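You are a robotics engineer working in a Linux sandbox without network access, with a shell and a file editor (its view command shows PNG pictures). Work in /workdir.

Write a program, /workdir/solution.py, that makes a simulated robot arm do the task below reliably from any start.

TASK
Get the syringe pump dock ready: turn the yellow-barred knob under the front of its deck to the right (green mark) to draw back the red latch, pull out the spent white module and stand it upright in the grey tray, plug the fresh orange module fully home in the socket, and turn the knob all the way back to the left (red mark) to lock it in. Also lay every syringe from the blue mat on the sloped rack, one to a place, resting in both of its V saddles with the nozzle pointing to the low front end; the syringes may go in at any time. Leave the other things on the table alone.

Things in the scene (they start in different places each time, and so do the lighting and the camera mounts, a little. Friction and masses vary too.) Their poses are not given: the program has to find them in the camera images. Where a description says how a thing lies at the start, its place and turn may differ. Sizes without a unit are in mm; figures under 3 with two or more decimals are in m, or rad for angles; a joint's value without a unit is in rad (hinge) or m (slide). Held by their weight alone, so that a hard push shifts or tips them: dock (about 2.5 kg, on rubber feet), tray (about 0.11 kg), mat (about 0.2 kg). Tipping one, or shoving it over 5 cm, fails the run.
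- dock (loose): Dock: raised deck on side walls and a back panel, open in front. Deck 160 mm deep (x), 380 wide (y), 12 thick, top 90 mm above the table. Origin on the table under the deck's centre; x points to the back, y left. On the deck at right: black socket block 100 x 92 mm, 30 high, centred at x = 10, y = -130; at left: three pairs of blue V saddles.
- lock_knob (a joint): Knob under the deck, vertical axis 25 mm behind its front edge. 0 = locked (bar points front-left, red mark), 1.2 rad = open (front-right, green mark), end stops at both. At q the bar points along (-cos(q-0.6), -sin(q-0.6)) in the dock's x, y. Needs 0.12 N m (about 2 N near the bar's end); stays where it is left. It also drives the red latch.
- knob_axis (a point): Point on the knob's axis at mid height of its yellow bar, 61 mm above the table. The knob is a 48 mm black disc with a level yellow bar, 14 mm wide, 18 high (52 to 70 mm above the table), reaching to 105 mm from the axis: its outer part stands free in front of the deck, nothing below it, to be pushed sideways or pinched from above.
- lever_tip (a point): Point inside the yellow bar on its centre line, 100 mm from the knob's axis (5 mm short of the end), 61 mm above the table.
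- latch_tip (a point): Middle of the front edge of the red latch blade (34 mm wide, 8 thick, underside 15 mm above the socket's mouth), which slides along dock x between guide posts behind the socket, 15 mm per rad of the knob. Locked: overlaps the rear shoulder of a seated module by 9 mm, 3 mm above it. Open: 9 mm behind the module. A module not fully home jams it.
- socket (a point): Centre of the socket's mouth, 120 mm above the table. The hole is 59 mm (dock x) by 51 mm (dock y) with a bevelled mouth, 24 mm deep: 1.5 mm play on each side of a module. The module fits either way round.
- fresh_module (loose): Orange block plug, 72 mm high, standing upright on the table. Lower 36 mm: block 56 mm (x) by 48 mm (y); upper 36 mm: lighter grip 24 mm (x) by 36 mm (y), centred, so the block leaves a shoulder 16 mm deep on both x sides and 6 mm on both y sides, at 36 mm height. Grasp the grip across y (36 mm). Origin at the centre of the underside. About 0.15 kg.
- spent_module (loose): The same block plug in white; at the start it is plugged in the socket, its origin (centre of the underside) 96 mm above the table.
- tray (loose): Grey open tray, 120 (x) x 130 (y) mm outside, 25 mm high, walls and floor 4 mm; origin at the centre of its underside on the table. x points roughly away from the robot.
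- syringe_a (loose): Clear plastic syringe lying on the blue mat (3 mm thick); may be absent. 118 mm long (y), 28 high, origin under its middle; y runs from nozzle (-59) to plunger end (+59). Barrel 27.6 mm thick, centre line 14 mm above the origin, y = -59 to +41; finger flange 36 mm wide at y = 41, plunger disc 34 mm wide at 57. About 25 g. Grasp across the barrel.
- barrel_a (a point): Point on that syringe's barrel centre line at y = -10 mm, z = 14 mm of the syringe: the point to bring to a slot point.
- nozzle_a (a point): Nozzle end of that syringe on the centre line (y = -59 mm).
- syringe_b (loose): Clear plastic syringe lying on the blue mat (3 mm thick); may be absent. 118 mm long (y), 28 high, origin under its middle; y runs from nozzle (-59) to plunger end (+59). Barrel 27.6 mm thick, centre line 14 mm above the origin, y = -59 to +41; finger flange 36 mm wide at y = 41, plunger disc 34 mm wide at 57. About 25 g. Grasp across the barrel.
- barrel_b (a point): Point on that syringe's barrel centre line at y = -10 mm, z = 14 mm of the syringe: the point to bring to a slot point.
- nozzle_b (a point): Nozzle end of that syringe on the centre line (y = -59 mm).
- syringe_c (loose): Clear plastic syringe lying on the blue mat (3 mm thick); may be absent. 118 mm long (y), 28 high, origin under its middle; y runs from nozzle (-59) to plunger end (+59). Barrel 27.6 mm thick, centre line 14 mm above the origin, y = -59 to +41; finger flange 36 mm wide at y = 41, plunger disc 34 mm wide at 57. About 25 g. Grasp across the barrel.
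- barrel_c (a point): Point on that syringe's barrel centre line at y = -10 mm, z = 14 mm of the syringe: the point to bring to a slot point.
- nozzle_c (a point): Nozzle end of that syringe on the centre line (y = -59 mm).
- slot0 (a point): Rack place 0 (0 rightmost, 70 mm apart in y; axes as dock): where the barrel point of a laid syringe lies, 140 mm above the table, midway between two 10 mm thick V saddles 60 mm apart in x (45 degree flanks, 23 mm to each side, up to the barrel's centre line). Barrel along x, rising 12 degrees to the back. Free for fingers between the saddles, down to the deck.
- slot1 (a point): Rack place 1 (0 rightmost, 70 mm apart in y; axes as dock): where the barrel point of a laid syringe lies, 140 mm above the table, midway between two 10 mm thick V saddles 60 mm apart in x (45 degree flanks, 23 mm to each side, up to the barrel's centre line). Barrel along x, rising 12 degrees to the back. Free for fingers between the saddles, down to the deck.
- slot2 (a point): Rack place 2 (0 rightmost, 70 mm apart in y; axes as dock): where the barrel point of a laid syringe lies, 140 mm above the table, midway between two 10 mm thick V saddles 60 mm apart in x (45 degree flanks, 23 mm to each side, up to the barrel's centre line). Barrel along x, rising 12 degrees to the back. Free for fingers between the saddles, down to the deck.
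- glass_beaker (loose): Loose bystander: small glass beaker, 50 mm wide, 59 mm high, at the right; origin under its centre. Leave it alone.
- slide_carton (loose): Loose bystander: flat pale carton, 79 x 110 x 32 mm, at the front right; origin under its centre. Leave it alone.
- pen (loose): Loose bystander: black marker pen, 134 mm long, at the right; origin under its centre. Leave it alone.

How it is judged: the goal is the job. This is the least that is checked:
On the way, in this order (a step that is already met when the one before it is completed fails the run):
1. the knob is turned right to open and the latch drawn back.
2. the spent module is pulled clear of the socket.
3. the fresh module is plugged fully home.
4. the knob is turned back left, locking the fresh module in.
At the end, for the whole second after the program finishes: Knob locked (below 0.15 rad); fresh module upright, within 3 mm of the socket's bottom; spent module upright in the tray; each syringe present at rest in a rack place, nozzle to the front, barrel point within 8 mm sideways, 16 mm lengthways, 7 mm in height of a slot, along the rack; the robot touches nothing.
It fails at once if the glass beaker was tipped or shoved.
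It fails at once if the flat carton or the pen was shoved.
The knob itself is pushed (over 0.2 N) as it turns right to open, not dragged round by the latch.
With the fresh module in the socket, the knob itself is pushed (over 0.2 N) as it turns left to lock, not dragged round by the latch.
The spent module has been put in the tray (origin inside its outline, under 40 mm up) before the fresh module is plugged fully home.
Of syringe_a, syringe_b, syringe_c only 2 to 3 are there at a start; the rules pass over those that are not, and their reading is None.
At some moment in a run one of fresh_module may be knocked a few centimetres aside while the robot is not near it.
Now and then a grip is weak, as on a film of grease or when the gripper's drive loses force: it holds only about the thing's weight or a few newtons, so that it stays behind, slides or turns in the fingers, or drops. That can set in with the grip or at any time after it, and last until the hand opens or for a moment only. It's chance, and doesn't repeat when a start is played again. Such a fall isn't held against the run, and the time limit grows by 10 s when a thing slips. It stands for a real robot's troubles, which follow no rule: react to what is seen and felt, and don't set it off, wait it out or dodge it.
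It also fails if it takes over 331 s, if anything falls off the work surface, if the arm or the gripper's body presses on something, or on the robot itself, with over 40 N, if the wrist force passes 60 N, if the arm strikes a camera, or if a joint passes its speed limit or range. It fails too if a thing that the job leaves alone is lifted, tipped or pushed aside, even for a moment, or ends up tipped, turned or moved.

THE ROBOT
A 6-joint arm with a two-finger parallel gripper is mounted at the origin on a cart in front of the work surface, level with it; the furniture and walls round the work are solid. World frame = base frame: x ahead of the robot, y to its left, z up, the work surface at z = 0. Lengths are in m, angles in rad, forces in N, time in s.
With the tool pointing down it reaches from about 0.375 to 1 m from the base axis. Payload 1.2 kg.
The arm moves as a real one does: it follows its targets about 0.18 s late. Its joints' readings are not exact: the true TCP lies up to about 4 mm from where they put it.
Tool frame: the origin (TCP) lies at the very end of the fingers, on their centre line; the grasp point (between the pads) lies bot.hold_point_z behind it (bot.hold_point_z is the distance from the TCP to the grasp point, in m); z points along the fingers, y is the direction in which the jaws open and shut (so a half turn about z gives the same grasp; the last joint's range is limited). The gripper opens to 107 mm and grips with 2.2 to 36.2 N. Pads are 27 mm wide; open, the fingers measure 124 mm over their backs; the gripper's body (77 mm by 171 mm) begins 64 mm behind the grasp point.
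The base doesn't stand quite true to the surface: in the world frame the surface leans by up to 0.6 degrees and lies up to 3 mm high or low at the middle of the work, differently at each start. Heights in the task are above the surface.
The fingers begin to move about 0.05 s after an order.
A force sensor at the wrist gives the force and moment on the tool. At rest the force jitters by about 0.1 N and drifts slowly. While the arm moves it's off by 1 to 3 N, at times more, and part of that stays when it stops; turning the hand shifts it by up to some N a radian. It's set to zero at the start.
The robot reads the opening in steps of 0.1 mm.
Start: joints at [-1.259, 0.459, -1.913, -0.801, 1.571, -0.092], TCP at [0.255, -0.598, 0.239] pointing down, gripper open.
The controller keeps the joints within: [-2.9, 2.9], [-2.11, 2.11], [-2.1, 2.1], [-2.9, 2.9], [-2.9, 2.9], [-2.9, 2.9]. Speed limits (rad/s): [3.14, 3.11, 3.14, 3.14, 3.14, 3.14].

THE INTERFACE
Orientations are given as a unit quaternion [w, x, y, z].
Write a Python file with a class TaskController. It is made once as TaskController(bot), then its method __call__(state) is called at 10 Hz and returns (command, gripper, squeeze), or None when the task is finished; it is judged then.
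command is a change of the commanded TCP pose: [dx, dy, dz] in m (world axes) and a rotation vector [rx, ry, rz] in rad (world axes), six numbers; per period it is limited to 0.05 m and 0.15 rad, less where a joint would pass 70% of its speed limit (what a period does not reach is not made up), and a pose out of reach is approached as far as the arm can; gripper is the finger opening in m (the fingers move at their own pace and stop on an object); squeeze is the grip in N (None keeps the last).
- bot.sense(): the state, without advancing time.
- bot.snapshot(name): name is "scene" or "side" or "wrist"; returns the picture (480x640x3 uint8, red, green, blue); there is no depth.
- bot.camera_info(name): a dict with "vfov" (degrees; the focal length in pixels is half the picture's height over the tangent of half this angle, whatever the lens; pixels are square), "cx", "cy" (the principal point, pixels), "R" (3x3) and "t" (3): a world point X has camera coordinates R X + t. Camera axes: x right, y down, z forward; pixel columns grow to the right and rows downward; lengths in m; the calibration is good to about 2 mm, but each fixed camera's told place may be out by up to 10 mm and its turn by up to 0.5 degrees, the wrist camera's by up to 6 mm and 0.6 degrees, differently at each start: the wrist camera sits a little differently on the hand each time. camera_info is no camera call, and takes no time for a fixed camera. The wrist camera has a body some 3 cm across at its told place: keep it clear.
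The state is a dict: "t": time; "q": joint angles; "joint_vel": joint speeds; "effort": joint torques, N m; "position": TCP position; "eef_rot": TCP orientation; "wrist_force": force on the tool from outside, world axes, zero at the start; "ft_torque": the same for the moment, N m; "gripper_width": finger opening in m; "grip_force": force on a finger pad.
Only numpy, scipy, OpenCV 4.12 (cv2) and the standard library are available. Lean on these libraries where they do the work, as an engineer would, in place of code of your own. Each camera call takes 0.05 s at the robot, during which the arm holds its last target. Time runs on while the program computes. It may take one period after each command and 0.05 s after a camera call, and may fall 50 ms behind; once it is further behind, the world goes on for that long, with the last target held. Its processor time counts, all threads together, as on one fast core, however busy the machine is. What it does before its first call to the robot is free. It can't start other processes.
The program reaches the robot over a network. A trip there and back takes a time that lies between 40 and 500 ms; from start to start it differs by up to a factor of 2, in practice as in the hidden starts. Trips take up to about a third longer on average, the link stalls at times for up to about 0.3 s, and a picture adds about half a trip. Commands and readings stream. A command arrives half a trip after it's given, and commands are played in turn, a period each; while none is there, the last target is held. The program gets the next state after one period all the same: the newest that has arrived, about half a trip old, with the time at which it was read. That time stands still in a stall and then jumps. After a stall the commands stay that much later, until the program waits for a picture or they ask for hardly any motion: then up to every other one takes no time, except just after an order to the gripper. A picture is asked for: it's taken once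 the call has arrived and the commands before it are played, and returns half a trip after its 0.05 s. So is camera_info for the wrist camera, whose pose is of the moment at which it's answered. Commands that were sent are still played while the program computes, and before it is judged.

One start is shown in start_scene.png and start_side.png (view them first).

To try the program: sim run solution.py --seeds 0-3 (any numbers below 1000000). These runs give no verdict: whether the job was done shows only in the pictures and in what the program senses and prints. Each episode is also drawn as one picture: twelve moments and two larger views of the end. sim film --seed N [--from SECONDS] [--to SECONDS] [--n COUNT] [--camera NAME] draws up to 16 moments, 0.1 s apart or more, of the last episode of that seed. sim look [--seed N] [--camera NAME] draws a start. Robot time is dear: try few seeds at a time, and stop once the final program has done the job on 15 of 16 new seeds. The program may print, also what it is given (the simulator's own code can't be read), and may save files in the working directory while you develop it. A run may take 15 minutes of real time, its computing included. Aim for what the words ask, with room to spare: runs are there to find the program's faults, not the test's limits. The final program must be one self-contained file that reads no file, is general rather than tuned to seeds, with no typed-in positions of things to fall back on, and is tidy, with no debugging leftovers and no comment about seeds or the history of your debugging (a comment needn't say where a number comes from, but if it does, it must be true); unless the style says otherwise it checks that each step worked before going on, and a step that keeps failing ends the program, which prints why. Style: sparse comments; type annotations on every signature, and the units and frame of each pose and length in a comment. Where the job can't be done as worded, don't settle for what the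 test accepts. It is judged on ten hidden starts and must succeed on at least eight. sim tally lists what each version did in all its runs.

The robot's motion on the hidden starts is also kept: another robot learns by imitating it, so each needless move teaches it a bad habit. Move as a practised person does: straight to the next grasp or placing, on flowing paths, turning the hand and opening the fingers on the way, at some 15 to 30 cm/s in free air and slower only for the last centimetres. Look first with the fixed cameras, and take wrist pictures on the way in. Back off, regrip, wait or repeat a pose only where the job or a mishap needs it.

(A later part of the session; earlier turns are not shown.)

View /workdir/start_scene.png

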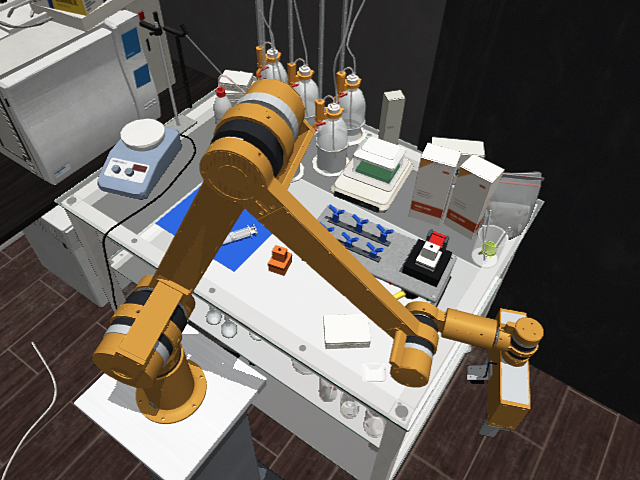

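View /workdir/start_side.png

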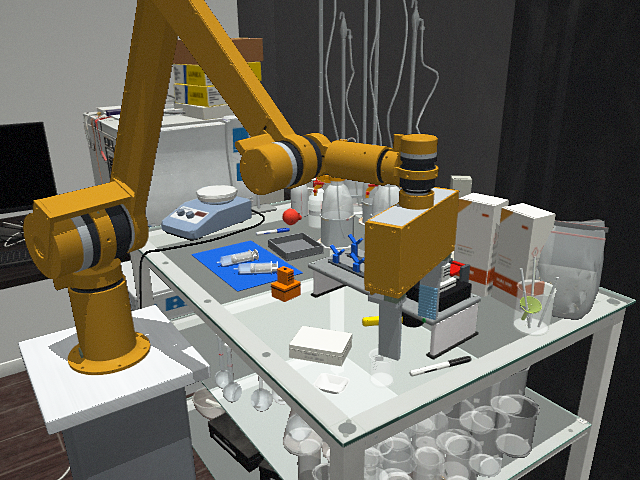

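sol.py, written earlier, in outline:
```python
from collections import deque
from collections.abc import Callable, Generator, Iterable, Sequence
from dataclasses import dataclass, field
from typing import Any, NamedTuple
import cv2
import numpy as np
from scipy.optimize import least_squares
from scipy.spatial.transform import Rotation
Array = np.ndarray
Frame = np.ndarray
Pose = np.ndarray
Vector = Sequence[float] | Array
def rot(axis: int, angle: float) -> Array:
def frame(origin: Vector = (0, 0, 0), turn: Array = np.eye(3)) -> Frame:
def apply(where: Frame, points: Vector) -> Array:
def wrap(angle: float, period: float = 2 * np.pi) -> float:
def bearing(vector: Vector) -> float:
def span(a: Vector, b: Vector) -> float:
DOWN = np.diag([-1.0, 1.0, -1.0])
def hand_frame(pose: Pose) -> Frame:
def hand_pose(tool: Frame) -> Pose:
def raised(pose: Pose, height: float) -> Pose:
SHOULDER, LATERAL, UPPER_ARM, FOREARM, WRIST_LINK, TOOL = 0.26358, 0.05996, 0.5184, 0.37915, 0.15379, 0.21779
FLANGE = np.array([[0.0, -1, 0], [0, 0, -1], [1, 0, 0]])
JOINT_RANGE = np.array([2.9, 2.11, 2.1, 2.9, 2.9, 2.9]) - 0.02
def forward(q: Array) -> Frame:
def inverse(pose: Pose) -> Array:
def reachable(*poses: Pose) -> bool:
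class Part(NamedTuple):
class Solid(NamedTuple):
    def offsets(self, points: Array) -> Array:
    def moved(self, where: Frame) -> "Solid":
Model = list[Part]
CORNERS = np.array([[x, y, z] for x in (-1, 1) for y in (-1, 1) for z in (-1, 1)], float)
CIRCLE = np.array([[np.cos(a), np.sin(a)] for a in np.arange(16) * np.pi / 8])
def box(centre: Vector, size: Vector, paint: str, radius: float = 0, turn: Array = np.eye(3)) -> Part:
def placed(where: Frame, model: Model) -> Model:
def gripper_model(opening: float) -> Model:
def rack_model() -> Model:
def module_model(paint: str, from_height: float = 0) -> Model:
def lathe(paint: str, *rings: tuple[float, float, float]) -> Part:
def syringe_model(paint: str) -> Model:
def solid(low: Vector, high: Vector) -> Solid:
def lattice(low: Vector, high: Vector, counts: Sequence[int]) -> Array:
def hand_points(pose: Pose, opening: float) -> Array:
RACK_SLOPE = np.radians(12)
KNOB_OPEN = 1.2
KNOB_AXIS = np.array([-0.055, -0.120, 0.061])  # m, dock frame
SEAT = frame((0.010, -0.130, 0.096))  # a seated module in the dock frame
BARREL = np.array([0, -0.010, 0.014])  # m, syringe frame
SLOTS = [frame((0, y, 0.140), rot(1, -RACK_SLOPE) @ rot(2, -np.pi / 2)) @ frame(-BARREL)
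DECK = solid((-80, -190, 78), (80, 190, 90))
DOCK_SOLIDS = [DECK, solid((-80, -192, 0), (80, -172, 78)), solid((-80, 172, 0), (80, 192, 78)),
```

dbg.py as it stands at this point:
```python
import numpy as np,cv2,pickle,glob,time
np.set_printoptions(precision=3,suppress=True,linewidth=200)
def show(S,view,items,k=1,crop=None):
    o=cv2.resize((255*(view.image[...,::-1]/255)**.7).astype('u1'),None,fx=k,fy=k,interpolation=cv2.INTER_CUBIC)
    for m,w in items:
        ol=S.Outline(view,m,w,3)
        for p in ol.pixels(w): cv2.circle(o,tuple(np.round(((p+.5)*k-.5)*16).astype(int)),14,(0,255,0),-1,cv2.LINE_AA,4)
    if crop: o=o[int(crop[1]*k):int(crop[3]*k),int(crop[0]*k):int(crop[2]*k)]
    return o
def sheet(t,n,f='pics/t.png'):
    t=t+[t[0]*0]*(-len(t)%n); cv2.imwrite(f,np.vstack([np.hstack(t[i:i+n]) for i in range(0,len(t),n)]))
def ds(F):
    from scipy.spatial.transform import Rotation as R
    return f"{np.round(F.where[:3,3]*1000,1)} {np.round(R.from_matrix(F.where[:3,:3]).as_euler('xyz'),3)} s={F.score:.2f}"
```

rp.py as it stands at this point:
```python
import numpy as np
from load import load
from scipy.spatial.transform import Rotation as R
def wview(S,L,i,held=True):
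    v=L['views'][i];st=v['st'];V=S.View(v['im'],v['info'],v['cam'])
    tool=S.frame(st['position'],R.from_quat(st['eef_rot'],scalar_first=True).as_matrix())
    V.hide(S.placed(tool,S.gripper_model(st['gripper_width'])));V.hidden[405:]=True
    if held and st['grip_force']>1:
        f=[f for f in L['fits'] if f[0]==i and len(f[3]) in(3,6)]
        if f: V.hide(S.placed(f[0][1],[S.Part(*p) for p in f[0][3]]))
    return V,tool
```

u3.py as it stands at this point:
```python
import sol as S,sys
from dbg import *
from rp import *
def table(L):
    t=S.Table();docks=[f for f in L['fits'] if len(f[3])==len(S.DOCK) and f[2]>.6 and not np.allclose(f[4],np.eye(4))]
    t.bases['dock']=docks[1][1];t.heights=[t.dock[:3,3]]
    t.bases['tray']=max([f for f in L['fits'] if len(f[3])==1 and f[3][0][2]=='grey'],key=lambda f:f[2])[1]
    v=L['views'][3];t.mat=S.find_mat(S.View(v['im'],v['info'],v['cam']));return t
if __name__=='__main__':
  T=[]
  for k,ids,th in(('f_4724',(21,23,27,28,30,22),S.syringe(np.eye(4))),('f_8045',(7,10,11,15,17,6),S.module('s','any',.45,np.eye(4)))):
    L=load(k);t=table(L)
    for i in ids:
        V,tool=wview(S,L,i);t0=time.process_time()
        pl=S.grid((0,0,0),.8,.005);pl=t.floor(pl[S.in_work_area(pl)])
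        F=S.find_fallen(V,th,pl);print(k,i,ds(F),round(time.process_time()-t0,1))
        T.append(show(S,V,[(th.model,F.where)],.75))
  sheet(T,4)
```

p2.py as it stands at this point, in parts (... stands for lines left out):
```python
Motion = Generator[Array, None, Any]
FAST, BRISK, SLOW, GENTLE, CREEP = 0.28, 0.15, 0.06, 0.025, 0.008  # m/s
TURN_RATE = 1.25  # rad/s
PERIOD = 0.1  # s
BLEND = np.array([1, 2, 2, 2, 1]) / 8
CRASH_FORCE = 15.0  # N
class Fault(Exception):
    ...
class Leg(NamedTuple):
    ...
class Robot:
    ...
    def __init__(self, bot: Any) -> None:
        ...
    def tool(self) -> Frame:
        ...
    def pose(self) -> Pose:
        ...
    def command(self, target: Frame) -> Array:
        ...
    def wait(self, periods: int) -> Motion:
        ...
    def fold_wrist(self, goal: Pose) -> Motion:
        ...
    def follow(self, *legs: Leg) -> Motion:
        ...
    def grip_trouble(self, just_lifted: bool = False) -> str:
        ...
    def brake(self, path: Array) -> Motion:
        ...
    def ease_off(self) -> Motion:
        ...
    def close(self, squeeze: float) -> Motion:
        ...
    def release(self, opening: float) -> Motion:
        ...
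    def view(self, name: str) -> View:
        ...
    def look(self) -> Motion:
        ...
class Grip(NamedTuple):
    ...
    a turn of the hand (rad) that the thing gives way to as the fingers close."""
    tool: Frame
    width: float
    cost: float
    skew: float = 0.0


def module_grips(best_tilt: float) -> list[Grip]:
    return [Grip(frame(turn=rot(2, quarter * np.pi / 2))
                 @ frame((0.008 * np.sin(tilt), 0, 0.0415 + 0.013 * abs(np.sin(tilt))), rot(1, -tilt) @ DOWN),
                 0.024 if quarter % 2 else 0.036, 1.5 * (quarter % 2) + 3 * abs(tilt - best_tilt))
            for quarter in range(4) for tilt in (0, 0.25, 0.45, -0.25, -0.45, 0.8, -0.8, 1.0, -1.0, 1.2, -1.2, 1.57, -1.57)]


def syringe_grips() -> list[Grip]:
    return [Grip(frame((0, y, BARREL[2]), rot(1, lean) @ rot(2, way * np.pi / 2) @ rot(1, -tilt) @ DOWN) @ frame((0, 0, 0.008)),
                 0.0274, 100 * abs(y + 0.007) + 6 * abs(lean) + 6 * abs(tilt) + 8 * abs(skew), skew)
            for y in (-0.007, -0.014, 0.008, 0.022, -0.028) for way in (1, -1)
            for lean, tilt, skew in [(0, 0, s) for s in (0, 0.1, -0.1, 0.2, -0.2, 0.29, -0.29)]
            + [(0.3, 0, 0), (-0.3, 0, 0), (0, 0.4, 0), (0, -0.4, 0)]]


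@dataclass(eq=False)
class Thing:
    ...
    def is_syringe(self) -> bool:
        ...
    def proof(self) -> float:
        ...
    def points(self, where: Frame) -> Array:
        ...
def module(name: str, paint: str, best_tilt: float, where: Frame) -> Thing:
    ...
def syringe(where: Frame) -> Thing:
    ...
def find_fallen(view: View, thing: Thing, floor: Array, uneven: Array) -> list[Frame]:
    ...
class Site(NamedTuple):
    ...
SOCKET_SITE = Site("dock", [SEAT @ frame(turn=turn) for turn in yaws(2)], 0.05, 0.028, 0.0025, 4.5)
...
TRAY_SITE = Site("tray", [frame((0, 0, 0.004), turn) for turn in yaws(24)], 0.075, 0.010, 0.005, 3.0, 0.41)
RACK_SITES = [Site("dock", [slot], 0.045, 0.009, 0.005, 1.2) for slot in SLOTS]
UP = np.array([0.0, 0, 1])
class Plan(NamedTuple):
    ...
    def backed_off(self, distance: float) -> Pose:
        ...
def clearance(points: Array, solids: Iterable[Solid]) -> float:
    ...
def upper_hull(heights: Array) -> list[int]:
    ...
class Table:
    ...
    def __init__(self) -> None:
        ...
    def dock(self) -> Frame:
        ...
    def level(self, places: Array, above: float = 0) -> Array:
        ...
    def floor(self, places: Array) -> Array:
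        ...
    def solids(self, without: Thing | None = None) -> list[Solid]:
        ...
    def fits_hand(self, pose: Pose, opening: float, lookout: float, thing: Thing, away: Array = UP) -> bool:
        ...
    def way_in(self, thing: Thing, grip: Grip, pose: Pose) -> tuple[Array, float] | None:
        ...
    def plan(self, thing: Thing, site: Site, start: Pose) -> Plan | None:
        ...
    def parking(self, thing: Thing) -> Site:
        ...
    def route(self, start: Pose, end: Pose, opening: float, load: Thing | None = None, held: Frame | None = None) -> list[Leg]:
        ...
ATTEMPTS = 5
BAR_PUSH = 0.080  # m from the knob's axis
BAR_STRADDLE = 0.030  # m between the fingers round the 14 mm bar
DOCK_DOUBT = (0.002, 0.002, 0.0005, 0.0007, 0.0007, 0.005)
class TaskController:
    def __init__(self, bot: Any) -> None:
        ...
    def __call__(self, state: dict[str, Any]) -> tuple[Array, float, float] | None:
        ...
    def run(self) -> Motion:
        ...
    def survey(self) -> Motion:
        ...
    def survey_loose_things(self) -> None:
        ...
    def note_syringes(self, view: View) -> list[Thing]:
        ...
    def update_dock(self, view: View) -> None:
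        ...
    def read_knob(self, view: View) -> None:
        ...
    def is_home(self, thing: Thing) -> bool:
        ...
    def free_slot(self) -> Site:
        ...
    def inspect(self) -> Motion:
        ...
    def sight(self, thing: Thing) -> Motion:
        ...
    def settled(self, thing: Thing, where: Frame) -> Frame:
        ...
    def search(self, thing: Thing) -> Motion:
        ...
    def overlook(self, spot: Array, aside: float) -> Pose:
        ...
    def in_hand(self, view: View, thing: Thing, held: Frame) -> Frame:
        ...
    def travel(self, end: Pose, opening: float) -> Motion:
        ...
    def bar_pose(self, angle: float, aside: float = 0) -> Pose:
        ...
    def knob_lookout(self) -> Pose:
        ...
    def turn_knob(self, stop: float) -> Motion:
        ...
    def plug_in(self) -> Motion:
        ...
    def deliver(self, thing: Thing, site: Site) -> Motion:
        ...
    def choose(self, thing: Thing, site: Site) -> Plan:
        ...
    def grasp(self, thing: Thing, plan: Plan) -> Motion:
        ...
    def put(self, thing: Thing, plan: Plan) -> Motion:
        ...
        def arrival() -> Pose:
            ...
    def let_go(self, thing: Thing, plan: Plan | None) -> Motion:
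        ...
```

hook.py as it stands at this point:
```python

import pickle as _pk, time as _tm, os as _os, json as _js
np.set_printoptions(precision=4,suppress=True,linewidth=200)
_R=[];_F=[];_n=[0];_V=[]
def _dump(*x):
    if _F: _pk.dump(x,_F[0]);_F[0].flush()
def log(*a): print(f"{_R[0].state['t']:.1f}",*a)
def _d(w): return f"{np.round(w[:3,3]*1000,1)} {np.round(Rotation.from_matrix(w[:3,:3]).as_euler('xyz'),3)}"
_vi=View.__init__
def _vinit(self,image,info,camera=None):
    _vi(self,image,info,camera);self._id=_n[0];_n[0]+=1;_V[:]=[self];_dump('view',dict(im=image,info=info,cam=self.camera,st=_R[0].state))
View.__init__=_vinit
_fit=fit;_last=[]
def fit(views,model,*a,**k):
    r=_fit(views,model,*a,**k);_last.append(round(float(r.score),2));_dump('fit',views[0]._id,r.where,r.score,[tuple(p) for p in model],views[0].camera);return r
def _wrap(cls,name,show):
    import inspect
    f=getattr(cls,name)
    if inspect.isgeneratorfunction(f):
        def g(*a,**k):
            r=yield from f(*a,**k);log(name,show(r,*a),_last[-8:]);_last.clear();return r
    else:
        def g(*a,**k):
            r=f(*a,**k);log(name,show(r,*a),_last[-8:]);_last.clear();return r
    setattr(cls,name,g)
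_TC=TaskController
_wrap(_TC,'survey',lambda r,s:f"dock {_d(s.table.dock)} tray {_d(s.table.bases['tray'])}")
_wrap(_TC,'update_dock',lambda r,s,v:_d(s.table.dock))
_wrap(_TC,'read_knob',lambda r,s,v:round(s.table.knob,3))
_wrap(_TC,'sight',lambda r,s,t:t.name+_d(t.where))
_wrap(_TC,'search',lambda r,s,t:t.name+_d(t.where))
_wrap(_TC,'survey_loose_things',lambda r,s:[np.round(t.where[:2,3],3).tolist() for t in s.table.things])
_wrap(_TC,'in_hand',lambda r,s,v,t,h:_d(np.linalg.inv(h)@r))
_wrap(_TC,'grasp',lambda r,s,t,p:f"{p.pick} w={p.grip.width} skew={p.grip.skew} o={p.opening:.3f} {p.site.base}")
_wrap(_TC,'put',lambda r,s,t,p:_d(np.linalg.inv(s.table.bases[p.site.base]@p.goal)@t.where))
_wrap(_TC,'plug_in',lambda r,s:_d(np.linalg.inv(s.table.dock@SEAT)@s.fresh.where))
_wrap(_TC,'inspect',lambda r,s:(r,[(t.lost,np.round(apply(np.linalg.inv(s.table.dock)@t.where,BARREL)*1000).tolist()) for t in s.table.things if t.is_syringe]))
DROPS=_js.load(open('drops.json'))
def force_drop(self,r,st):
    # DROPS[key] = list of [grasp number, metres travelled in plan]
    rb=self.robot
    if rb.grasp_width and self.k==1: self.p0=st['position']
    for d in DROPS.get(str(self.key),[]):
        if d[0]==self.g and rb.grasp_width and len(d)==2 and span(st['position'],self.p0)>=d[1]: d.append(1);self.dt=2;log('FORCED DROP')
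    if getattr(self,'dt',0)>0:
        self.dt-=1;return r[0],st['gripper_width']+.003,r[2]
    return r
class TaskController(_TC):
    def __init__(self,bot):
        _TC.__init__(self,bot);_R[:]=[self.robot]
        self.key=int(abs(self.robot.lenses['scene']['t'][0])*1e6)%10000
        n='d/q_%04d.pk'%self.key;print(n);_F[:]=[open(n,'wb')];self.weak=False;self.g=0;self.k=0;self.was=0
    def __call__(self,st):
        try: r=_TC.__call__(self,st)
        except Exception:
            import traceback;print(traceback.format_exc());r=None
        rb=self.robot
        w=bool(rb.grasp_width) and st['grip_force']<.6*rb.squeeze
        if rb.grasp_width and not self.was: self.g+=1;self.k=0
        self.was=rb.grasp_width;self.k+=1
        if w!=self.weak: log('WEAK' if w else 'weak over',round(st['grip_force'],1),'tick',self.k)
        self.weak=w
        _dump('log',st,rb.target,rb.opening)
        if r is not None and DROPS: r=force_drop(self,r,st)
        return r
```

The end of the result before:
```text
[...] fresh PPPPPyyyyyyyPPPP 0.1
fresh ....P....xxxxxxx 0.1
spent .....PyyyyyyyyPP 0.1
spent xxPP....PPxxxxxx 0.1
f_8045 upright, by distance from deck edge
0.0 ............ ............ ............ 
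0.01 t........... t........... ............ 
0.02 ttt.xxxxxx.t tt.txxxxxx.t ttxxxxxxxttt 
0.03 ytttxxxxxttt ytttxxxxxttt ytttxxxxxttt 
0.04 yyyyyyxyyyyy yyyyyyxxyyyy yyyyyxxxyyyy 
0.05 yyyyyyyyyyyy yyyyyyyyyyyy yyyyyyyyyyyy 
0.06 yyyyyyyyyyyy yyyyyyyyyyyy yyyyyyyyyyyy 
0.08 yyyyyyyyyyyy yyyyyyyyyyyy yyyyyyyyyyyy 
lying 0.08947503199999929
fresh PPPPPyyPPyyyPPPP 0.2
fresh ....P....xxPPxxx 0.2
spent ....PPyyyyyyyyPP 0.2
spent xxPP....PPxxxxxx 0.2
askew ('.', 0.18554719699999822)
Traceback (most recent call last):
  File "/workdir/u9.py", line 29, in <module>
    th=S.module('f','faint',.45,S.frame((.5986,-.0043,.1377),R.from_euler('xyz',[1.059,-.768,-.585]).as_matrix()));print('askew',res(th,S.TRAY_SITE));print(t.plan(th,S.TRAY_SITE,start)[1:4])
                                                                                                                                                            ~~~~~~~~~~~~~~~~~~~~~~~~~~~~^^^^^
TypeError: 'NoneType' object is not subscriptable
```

```bash
cd /workdir && cat > u10.py <<'E'
import sol as S,sys
from dbg import *
from rp import *
from u3 import table
L=load('f_8045');t=table(L);t.knob=1.2;start=np.array([.6,.25,.15,.4,.45,0])
def why(th):
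    t.things=[th]
    for g in th.grips:
        p=S.hand_pose(th.where@g.tool)
        if np.abs(p[4:]).max()<1.3 and S.hand_frame(p)[2,2]<-.3:
            pts=S.hand_points(p,g.width+.01)
            print(g.width,round(g.cost,2),p,S.inverse(p),S.reachable(p),'low %.3f'%pts[:,2].min(),'clr %.3f'%S.clearance(pts,t.solids(th)),t.way_in(th,g,p) is not None)
    pk=t.parking(th);print('park',pk.frames[0][:3,3],len(pk.frames))
why(S.module('f','faint',.45,S.frame((.5986,-.0043,.1377),R.from_euler('xyz',[1.059,-.768,-.585]).as_matrix())))
th=S.module('f','orange',.25,np.eye(4));rest=S.rot(1,np.pi/2)
th.where=t.bases['tray']@S.frame((0,0,.032),S.rot(2,np.pi/8)@rest)@np.linalg.inv(th.bulk.where);print('tray');why(th)
E
python3 u10.py
```

```text
0.036 1.35 [ 0.567 -0.027  0.152 -0.585  0.768  1.059] [-0.487  0.668 -1.923  1.244 -2.558  0.128] True low 0.098 clr 0.000 False
0.036 2.1 [ 0.563 -0.028  0.152 -0.316  0.626  0.885] [-0.488  0.791 -1.695  1.801 -2.543 -0.25 ] True low 0.114 clr 0.001 False
0.036 2.7 [ 0.56  -0.028  0.152 -0.14   0.492  0.792] [-0.473  0.879 -1.552  2.151 -2.467 -0.479] True low 0.126 clr 0.002 False
0.036 3.75 [ 0.556 -0.029  0.152  0.113  0.233  0.701] [-0.421  1.001 -1.343  2.6   -2.272 -0.705] True low 0.129 clr 0.000 False
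0.036 4.35 [ 0.554 -0.03   0.151  0.242  0.079  0.68 ] [-0.382  1.067 -1.231  2.804 -2.149 -0.769] True low 0.131 clr 0.001 False
0.036 4.95 [ 0.553 -0.03   0.151  0.368 -0.077  0.68 ] [-0.339  1.134 -1.122  2.985 -2.026 -0.805] False low 0.131 clr 0.000 False
0.036 6.06 [ 0.552 -0.03   0.151  0.613 -0.359  0.734] [-0.257  1.265 -0.94   3.283 -1.806 -0.826] False low 0.127 clr 0.003 False
0.024 2.85 [ 0.567 -0.027  0.152  1.877  0.678 -1.101] [-0.487  0.668 -1.923  1.244 -2.558 -1.443] True low 0.095 clr 0.000 False
0.024 3.6 [ 0.565 -0.03   0.152  1.615  0.547 -0.95 ] [-0.408  0.589 -1.966  1.278 -2.25  -1.407] True low 0.110 clr 0.000 False
0.024 4.2 [ 0.563 -0.032  0.152  1.437  0.424 -0.867] [-0.323  0.548 -1.97   1.325 -1.988 -1.366] True low 0.121 clr 0.000 False
0.024 5.25 [ 0.561 -0.036  0.152  1.168  0.185 -0.785] [-0.152  0.547 -1.905  1.46  -1.521 -1.263] True low 0.132 clr 0.000 False
0.024 5.85 [ 0.56  -0.038  0.152  1.027  0.042 -0.769] [-0.058  0.591 -1.827  1.574 -1.269 -1.182] True low 0.134 clr 0.000 False
0.024 6.45 [ 0.559 -0.039  0.152  0.888 -0.101 -0.773] [ 0.021  0.668 -1.723  1.724 -1.039 -1.075] True low 0.133 clr 0.000 False
0.024 7.56 [ 0.559 -0.04   0.152  0.614 -0.359 -0.836] [ 0.121  0.885 -1.474  2.128 -0.699 -0.76 ] True low 0.126 clr 0.000 False
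0.036 1.35 [ 0.567 -0.027  0.152  2.557 -0.768 -1.059] [-0.487  0.668 -1.923  1.244 -2.558 -3.013] False low 0.098 clr 0.000 False
0.036 0.6 [ 0.563 -0.028  0.152 -3.457 -0.626 -0.885] [-0.488  0.791 -1.695  1.801 -2.543  2.892] False low 0.114 clr 0.001 False
0.036 0.0 [ 0.56  -0.028  0.152 -3.282 -0.492 -0.792] [-0.473  0.879 -1.552  2.151 -2.467  2.663] True low 0.126 clr 0.002 False
0.036 1.05 [ 0.556 -0.029  0.152 -3.028 -0.233 -0.701] [-0.421  1.001 -1.343  2.6   -2.272  2.437] True low 0.129 clr 0.000 False
0.036 1.65 [ 0.554 -0.03   0.151 -2.9   -0.079 -0.68 ] [-0.382  1.067 -1.231  2.804 -2.149  2.372] True low 0.131 clr 0.001 False
0.036 2.25 [ 0.553 -0.03   0.151 -2.774  0.077 -0.68 ] [-0.339  1.134 -1.122  2.985 -2.026  2.336] False low 0.131 clr 0.000 False
0.036 3.36 [ 0.552 -0.03   0.151 -2.528  0.359 -0.734] [-0.257  1.265 -0.94   3.283 -1.806  2.315] False low 0.127 clr 0.003 False
0.024 2.85 [ 0.567 -0.027  0.152 -1.265 -0.678  1.101] [-0.487  0.668 -1.923  1.244 -2.558  1.699] True low 0.095 clr 0.000 False
0.024 2.1 [ 0.565 -0.03   0.152 -1.526 -0.547  0.95 ] [-0.408  0.589 -1.966  1.278 -2.25   1.734] True low 0.110 clr 0.000 False
0.024 1.5 [ 0.563 -0.032  0.152 -1.705 -0.424  0.867] [-0.323  0.548 -1.97   1.325 -1.988  1.776] True low 0.121 clr 0.000 False
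0.024 2.55 [ 0.561 -0.036  0.152 -1.974 -0.185  0.785] [-0.152  0.547 -1.905  1.46  -1.521  1.878] True low 0.132 clr 0.000 False
0.024 3.15 [ 0.56  -0.038  0.152 -2.115 -0.042  0.769] [-0.058  0.591 -1.827  1.574 -1.269  1.959] True low 0.134 clr 0.000 False
0.024 3.75 [ 0.559 -0.039  0.152 -2.254  0.101  0.773] [ 0.021  0.668 -1.723  1.724 -1.039  2.066] True low 0.133 clr 0.000 False
0.024 4.86 [ 0.559 -0.04   0.152 -2.527  0.359  0.836] [ 0.121  0.885 -1.474  2.128 -0.699  2.382] True low 0.126 clr 0.000 False
park [0.42  0.376 0.001] 36
tray
0.036 0.6 [ 0.632  0.318  0.029  0.289 -1.122  0.001] [ 0.361    nan    nan    nan -1.636  0.031] False low -0.088 clr 0.005 False
0.036 1.65 [ 0.635  0.319  0.026  0.289 -0.772  0.001] [ 0.364    nan    nan    nan -1.624  0.054] False low 0.009 clr 0.010 False
0.036 2.25 [ 0.637  0.319  0.025  0.288 -0.572  0.001] [ 0.367    nan    nan    nan -1.614  0.066] False low 0.018 clr 0.013 False
0.036 2.85 [ 0.638  0.319  0.025  0.288 -0.372  0.001] [ 0.371    nan    nan    nan -1.601  0.077] False low 0.020 clr 0.013 False
0.036 3.96 [ 0.639  0.32   0.024  0.288 -0.002  0.001] [ 0.38   1.371 -0.536  2.808 -1.572  0.092] True low 0.024 clr 0.014 False
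0.036 2.1 [ 0.632  0.318  0.029  3.431  1.122 -0.001] [ 0.361    nan    nan    nan -1.636 -3.111] False low -0.088 clr 0.005 False
0.036 3.15 [ 0.635  0.319  0.026  3.43   0.772 -0.001] [ 0.364    nan    nan    nan -1.624 -3.088] False low 0.009 clr 0.010 False
0.036 3.75 [ 0.637  0.319  0.025  3.43   0.572 -0.001] [ 0.367    nan    nan    nan -1.614 -3.076] False low 0.018 clr 0.013 False
0.036 4.35 [ 0.638  0.319  0.025  3.43   0.372 -0.001] [ 0.371    nan    nan    nan -1.601 -3.065] False low 0.020 clr 0.013 False
0.036 5.46 [ 0.639  0.32   0.024  3.43   0.002 -0.001] [ 0.38   1.371 -0.536  2.808 -1.572 -3.05 ] False low 0.024 clr 0.014 False
park [0.42  0.376 0.001] 36
```

```bash
cd /workdir && python3 - <<'E'
def sub(s,a,b):
    assert s.count(a)==1,(s.count(a),a)
    return s.replace(a,b)
s=open('p2.py').read()
a=s.index("def module_grips");b=s.index("def syringe_grips")
s=s[:a]+'''def module_grips(best_tilt: float) -> list[Grip]:
    """On the grip, deep or shallow; or else on the block, which only serves to shift a module that lies."""
    holds = [(0.0415 + 0.013 * np.sin(tilt) + shallow, tilt, (0.036, 0.024), 250 * shallow)
             for tilt in (0, 0.25, 0.45, 0.8, 1.0, 1.2, 1.57) for shallow in (0, 0.01)]
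    holds += [(0.018, tilt, (0.048, 0.056), 4) for tilt in (1.17, 1.57, 1.97)]
    return [Grip(frame(turn=rot(2, quarter * np.pi / 2)) @ frame((0.008 * np.sin(way * tilt), 0, height), rot(1, -way * tilt) @ DOWN),
                 widths[quarter % 2], cost + 1.5 * (quarter % 2) + 3 * abs(way * tilt - best_tilt))
            for height, tilt, widths, cost in holds for quarter in range(4) for way in (1, -1)]


'''+s[b:]
open('p2.py','w').write(s)
E
cat p1.py p2.py > sol.py; python3 u9.py
```

```text
f_5005 upright, by distance from deck edge
0.0 .t.......... ............ ............ 
0.01 tt....xx...t ttt.....x... ........x... 
0.02 tttxxxxxxxtt ttttxxxxxx.t ttttxxxxxttt 
0.03 ytttxxxxxttt ytttxxxxxttt ytttxxxxtttt 
0.04 yyyyyyxyyyyy yyyyyyxxyyyy yyyyyxxyyyyy 
0.05 yyyyyyyyyyyy yyyyyyyyyyyy yyyyyyyyyyyy 
0.06 yyyyyyyyyyyy yyyyyyyyyyyy yyyyyyyyyyyy 
0.08 yyyyyyyyyyyy yyyyyyyyyyyy yyyyyyyyyyyy 
lying 0.20444194500000012
fresh PPPPPyyyyyyyPPPP 0.2
fresh .PPPPPPP.xxxxxxx 0.3
spent PPPPPPyyyyyyyyPP 0.3
spent xxPPPPPPPPxxxxxx 0.3
f_8045 upright, by distance from deck edge
0.0 ............ ............ ............ 
0.01 t........... t........... ............ 
0.02 ttt.xxxxxx.t tt.txxxxxx.t ttxxxxxxxttt 
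0.03 ytttxxxxxttt ytttxxxxxttt ytttxxxxxttt 
0.04 yyyyyyxyyyyy yyyyyyxxyyyy yyyyyxxxyyyy 
0.05 yyyyyyyyyyyy yyyyyyyyyyyy yyyyyyyyyyyy 
0.06 yyyyyyyyyyyy yyyyyyyyyyyy yyyyyyyyyyyy 
0.08 yyyyyyyyyyyy yyyyyyyyyyyy yyyyyyyyyyyy 
lying 0.2448632549999985
fresh PPPPPyyPPyyyPPPP 0.2
fresh .PPPPPPP.xxPPxxx 0.3
spent PPPPPPyyyyyyyyPP 0.3
spent xxPPPPPPPPxxxxxx 0.3
askew ('x', 0.06708176099999719)
(array([ 0.553, -0.041,  0.156, -1.974, -0.185,  0.785]), array([-0.579,  0.384,  0.719]), 0.034)
```

```bash
cd /workdir && python3 - <<'E'
s=open('hook.py').read()
a=s.index("def force_drop");b=s.index("class TaskController")
s=s[:a]+'''_put=_TC.put;_cur=[None,{}]
def _p2(self,t,p):
    _cur[1][t.name[:2]]=_cur[1].get(t.name[:2],0)+1;_cur[0]=(t.name[:2],_cur[1][t.name[:2]]);return (yield from _put(self,t,p))
_TC.put=_p2
def force_drop(self,r,st):
    # DROPS[key] = list of [name, nth carry, tick, 'drop' or a weak squeeze]
    rb=self.robot
    for d in DROPS.get(str(self.key),[]):
        if rb.grasp_width and _cur[0]==(d[0],d[1]) and self.k>=d[2]:
            if self.k==d[2]: log('FORCED',d)
            if d[3]!='drop': return r[0],r[1],d[3]
            if self.k<d[2]+2: return r[0],rb.grasp_width+.002,r[2]
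    return r
'''+s[b:]
open('hook.py','w').write(s)
E
cat > drops.json <<'E'
{"8045":[["sp",1,18,"drop"]],"5005":[["fr",1,12,"drop"],["sy",1,27,"drop"]],"4724":[["fr",1,24,"drop"],["sy",2,16,"drop"]],"3057":[["sp",1,12,2.2],["fr",1,1,2.2],["sy",1,8,2.2]]}
E
cat > go.sh <<'E'
cat p1.py p2.py hook.py > dev.py; sim run dev.py --seeds $1 > o; grep -v -E "drawn|update_dock|read_knob|survey |printed|weak over${2}" o | cut -c1-150
E
bash go.sh 5-8
```

```text
seed 5: ran (143.57 s, 80.1 s of it while the program computed)
  peaks (forces smoothed over 0.04 s; joint_speed as a share of its limit): {'wrist_N': 5.37, 'joint_speed': 0.48}
    d/q_8045.pk
    11.3 sight spent module[ 557.1 -255.    92.8] [ 0.004  0.005 -0.132] [1.0]
    13.2 grasp [ 0.5607 -0.2556  0.1399 -0.1337  0.4454  0.004 ] w=0.036 skew=0.0 o=0.054 tray []
    14.9 FORCED ['sp', 1, 18, 'drop']
    15.2 WEAK 0.0 tick 21
    Trouble with the spent module: it slipped out of the fingers
    25.6 search spent module[592.3 -38.8 133.2] [ 1.322 -0.932 -1.15 ] [0.65, 0.46, 0.37, 0.41, 0.33, 0.36, 0.31, 0.38]
    Trouble with the spent module: there is no room to grasp it
    121.4 search spent module[229.9 329.5  15.5] [ 1.292  1.381 -1.859] [0.62, 0.36, 0.42, 0.36, 0.19, 0.48, 0.56, 0.23]
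    129.5 sight spent module[230.1 330.9  14.1] [ 1.303  1.321 -1.826] [0.46]
    Trouble with the spent module: the fingers closed to 0 mm
    134.4 sight spent module[229.9 331.5  12.3] [ 1.185  1.292 -1.926] [0.45]
    Trouble with the spent module: the fingers closed to 0 mm
    139.1 sight spent module[229.7 331.6  11.8] [ 1.133  1.289 -1.975] [0.43]
    Trouble with the spent module: the fingers closed to 0 mm
    Stopped: the spent module could not be put in its place
seed 6: ran (197.79 s, 71.33 s of it while the program computed)
  peaks (forces smoothed over 0.04 s; joint_speed as a share of its limit): {'wrist_N': 26.41, 'joint_speed': 0.48}
    d/q_5005.pk
    11.3 sight spent module[ 623.2 -301.2   97. ] [-0.002  0.013 -0.037] [0.96]
    13.3 grasp [ 0.6273 -0.3012  0.1442 -0.0367  0.4371 -0.0017] w=0.036 skew=0.0 o=0.054 tray []
    17.4 in_hand [-0.6  0.   0.4] [0.    0.013 0.   ] [0.85, 0.87]
    20.0 put [0.4 0.8 1. ] [ 0.    -0.001  0.001] [0.88, 0.8]
    20.4 survey_loose_things [[0.633, 0.297], [0.448, 0.186], [0.489, 0.271], [0.452, -0.001]] [1.0, 0.59, 0.66, 0.6, 0.9, 0.52]
    23.2 sight fresh module[453.6  -1.2   4.5] [ 0.002 -0.001  1.181] [0.99, 0.48]
    25.1 grasp [0.4544 0.0005 0.0492 1.1804 0.2507 0.0017] w=0.036 skew=0.0 o=0.054 dock []
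    26.2 FORCED ['fr', 1, 12, 'drop']
    26.6 WEAK 0.0 tick 15
    Trouble with the fresh module: it slipped out of the fingers
    36.3 search fresh module[419.1 -59.8  26.3] [1.584 0.    1.884] [0.0, 0.07, 0.01, 0.02, 0.94, 0.94, 0.53, 0.47]
    39.5 sight fresh module[420.9 -59.5  27.5] [ 1.584 -0.001  1.884] [0.76]
    41.9 grasp [ 0.4726 -0.0427  0.0188  0.3133 -0.0138  0.0012] w=0.024 skew=0.0 o=0.042 world []
    44.4 in_hand [-0.  -2.2  0.1] [-0.069  0.     0.   ] [0.88, 0.51]
    46.9 put [0.  1.3 0.1] [0.    0.001 0.001] []
    48.8 sight fresh module[418.  -20.9  28.1] [ 1.575 -0.013 -3.107] [0.99, 0.39]
    50.8 grasp [ 0.4162  0.0298  0.0222  1.6186 -0.7745  0.0182] w=0.024 skew=0.0 o=0.042 dock []
    55.3 in_hand [0.  0.5 0.4] [0.005 0.    0.   ] [0.87, 0.49]
    58.1 put [-0.  -0.2  0.9] [-0.002  0.001 -0.   ] []
    61.0 plug_in [-0.1  0.4  0.4] [-0.01  -0.01  -0.002] [0.63]
    67.4 sight syringe[447.1 182.4   7.2] [ 0.002  0.001 -2.204] [0.68, 0.29, 0.25, 0.26, 0.18, 0.14, 0.29, 0.23]
    69.6 grasp [ 0.4415  0.1866  0.0131 -0.6331  0.0015  0.0005] w=0.0274 skew=0 o=0.045 dock []
    72.2 FORCED ['sy', 1, 27, 'drop']
    72.6 in_hand [0. 0. 0.] [0. 0. 0.] [0.72, 0.48]
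    72.8 WEAK 0.0 tick 29
    Trouble with the syringe: it slipped out of the fingers
    159.2 search syringe[215.6 296.    6.3] [0.    0.    3.141] [0.28, 0.49, 0.18, 0.23, 0.31, 0.44, 0.33, 0.41]
    166.6 sight syringe[215.5 297.    6.3] [ 0.     0.    -3.124] [0.4]
    Trouble with the syringe: the fingers closed to 0 mm
    170.9 sight syringe[214.9 297.8   6.3] [ 0.     0.    -3.117] [0.34]
    Trouble with the syringe: the fingers closed to 0 mm
    Trouble with the syringe: it is not where it was
    192.5 search syringe[407.6 403.9   7.9] [-0.     0.     1.565] [0.38, 0.23, 0.19, 0.13, 0.34, 0.31, 0.44, 0.49]
    Trouble with the syringe: it is not where it was
    Stopped: the syringe could not be put in its place
seed 7: ran (143.62 s, 41.12 s of it while the program computed)
  peaks (forces smoothed over 0.04 s; joint_speed as a share of its limit): {'wrist_N': 12.26, 'joint_speed': 0.55}
    d/q_4724.pk
    10.8 sight spent module[ 555.3 -281.6   95.3] [ 0.007  0.004 -0.08 ] [0.99]
    12.8 grasp [ 0.5589 -0.2822  0.1425 -0.083   0.4455  0.0078] w=0.036 skew=0.0 o=0.054 tray []
    16.6 in_hand [-0.2  0.   0.2] [0. 0. 0.] [0.73, 0.72]
    18.6 put [0.2 1.2 4.8] [-0.     0.     0.001] [0.95, 0.67]
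    18.8 survey_loose_things [[0.619, 0.276], [0.42, 0.327], [0.409, 0.177], [0.377, -0.063]] [1.0, 0.5, 0.73, 0.47, 0.86, 0.53]
    21.7 sight fresh module[378.4 -64.4   1.2] [ 0.004 -0.005  0.678] [0.99, 0.32]
    23.5 grasp [ 0.3799 -0.0635  0.046   0.6774  0.2547  0.0041] w=0.036 skew=0.0 o=0.054 dock []
    25.8 FORCED ['fr', 1, 24, 'drop']
    26.1 in_hand [ -3.7   0.  -10.9] [0.    0.333 0.   ] [0.56, 0.7]
    26.2 WEAK 0.0 tick 26
    Trouble with the fresh module: it slipped out of the fingers
    31.9 search fresh module[ 561.6 -282.1   96.7] [0.01  0.105 3.06 ] [0.8, 0.8, 0.26, 0.19, 0.8, 0.81, 0.2, 0.17]
    35.2 sight fresh module[ 561.9 -281.9   96.6] [0.007 0.108 3.06 ] [0.77]
    37.2 grasp [ 0.5591 -0.2813  0.1413 -0.08    0.3582 -0.0073] w=0.036 skew=0.0 o=0.054 dock []
    39.0 in_hand [ 6.1 -0.   0.6] [-0.    -0.083  0.   ] [0.87, 0.93]
    41.4 put [ 0.2 -0.2  2.5] [-0.001 -0.001  0.   ] []
    43.2 plug_in [-0.  -0.1  0.6] [ 0.005 -0.001  0.003] [0.62]
    49.6 sight syringe[411.  174.9   6.2] [0.001 0.001 2.921] [0.53, 0.28]
    51.5 grasp [ 0.4125  0.1818  0.0122 -1.7914  0.0011  0.0006] w=0.0274 skew=0 o=0.045 dock []
    54.6 in_hand [0. 0. 0.] [0. 0. 0.] [0.96, 0.54]
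    56.6 put [0.1 0.2 0.8] [-0.     0.001 -0.   ] []
    59.8 sight syringe[421.9 323.3   7.3] [ 0.001  0.    -1.863] [0.58, 0.29, 0.18, 0.23, 0.25, 0.24]
    61.9 grasp [ 0.4152  0.3254  0.0133 -0.2923  0.0007  0.0005] w=0.0274 skew=0 o=0.045 dock []
    63.4 FORCED ['sy', 2, 16, 'drop']
    63.6 WEAK 0.0 tick 18
    Trouble with the syringe: it slipped out of the fingers
    70.8 search syringe[520.2  87.6  -9.3] [-0.052  0.    -1.581] [0.59, 0.52, 0.53, 0.49, 0.61, 0.43, 0.43, 0.38]
    Trouble with the syringe: there is no room to grasp it
    92.6 search syringe[385.7 406.6   7.9] [0.   0.   1.58] [0.37, 0.42, 0.26, 0.27, 0.21, 0.2, 0.44, 0.56]
    Trouble with the syringe: it is not where it was
    119.1 search syringe[516.7  86.3   7.7] [-0.133  0.    -1.621] [0.43, 0.48, 0.38, 0.49, 0.43, 0.26, 0.34, 0.21]
    123.3 sight syringe[516.8  86.6   6.8] [-0.155  0.    -1.626] [0.36]
    125.5 grasp [ 0.5039  0.085   0.0152 -0.0549 -0.1551 -0.3   ] w=0.0274 skew=0 o=0.037 dock []
    128.3 in_hand [-0.  0.  0.] [0. 0. 0.] [0.48, 0.43]
    The syringe stopped 12 mm short: looking again
    130.8 in_hand [-0.  0.  0.] [0. 0. 0.] [0.53, 0.38]
    132.4 put [-0.   1.4  6.6] [-0. -0. -0.] []
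    134.1 sight syringe[574.  -82.6 130.5] [ 0.207  0.    -1.649] [0.58, 0.57]
    136.2 grasp [ 0.566  -0.082   0.1349 -0.0784  0.2071  0.    ] w=0.0274 skew=0 o=0.045 dock []
    137.5 in_hand [0. 0. 0.] [0. 0. 0.] [0.94, 0.56]
    139.9 put [-0.2 -0.  -0.1] [-0.     0.001  0.   ] []
    142.0 inspect (True, [(False, [0.0, 71.0, 140.0]), (False, [1.0, -0.0, 140.0])]) [0.4, 0.39, 0.26, 0.31, 0.29, 0.27, 0.1, 0.54]
    Done: the dock is ready
seed 8: ran (76.44 s, 1.84 s of it while the program computed)
  peaks (forces smoothed over 0.04 s; joint_speed as a share of its limit): {'wrist_N': 10.97, 'joint_speed': 0.48}
    d/q_3057.pk
    11.3 sight spent module[ 621.6 -229.2   95.2] [-0.001  0.009  0.089] [0.96]
    13.2 grasp [ 0.6255 -0.2288  0.1424  0.0897  0.4412 -0.0015] w=0.036 skew=0.0 o=0.054 tray []
    14.3 FORCED ['sp', 1, 12, 2.2]
    14.6 WEAK 2.2 tick 14
    17.0 in_hand [-0.2  0.   0.6] [0.    0.001 0.   ] [0.85, 0.78]
    19.7 put [-0.1  0.7 -0. ] [-0.     0.     0.001] [0.96, 0.96]
    20.1 survey_loose_things [[0.611, 0.305], [0.409, 0.165], [0.394, 0.292], [0.452, -0.065]] [1.0, 0.52, 0.72, 0.71, 0.76, 0.5]
    23.0 sight fresh module[451.6 -65.7   1.2] [0.006 0.    2.275] [0.99, 0.48]
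    25.0 grasp [ 0.453  -0.0671  0.0459 -0.8653  0.25   -0.0064] w=0.036 skew=0.0 o=0.054 dock []
    25.0 FORCED ['fr', 1, 1, 2.2]
    25.2 WEAK 2.2 tick 3
    Trouble with the fresh module: the grip went slack
    28.0 sight fresh module[450.1 -66.2   2.2] [0.009 0.001 2.271] [0.99, 0.34]
    29.9 grasp [ 0.4517 -0.0674  0.0469 -0.8684  0.2507 -0.0092] w=0.036 skew=0.0 o=0.054 dock []
    32.5 in_hand [-1.1  0.  -2.4] [-0.    -0.006  0.   ] [0.81, 0.81]
    35.0 put [0.1 0.1 1.4] [-0.001 -0.001 -0.   ] []
    36.7 plug_in [ 0.1 -0.3 -0.3] [0.008 0.004 0.003] [0.68]
    42.9 sight syringe[426.2 173.4   4.3] [ 0.001 -0.001  2.02 ] [0.6, 0.25, 0.89, 0.3]
    44.9 grasp [ 0.4325  0.1764  0.0103  0.4488 -0.0007  0.0006] w=0.0274 skew=0 o=0.045 dock []
    45.6 FORCED ['sy', 1, 8, 2.2]
    45.8 WEAK 2.2 tick 10
    49.1 in_hand [-0.  0.  0.] [0. 0. 0.] [0.63, 0.3]
    50.7 put [0.2 1.2 5.5] [-0.    -0.    -0.001] []
    56.0 sight syringe[400.2 291.8   4.5] [0.001 0.001 0.273] [0.85, 0.38]
    58.1 grasp [0.4021 0.285  0.0105 1.8442 0.0012 0.0006] w=0.0274 skew=0 o=0.045 dock []
    58.2 WEAK 1.3 tick 2
    Trouble with the syringe: the grip went slack
    60.8 sight syringe[400.4 291.8   4.5] [0.002 0.001 0.276] [0.84, 0.34]
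    62.9 grasp [0.4023 0.2851 0.0105 1.8466 0.0023 0.0008] w=0.0274 skew=0 o=0.045 dock []
    63.0 WEAK 1.3 tick 2
    Trouble with the syringe: the grip went slack
    65.6 sight syringe[401.  292.1   4.5] [0.002 0.001 0.278] [0.79, 0.37]
    67.7 grasp [0.403  0.2853 0.0105 1.8493 0.002  0.0007] w=0.0274 skew=0 o=0.045 dock []
    70.6 in_hand [0. 0. 0.] [0. 0. 0.] [0.91, 0.41]
    72.5 put [0.2 0.8 3.1] [-0.     0.001 -0.001] []
    74.8 inspect (True, [(False, [-1.0, 1.0, 142.0]), (False, [1.0, 71.0, 141.0])]) [0.39, 0.37, 0.39, 0.36, 0.22, 0.25, 0.18, 0.73]
    Done: the dock is ready
4 run
```

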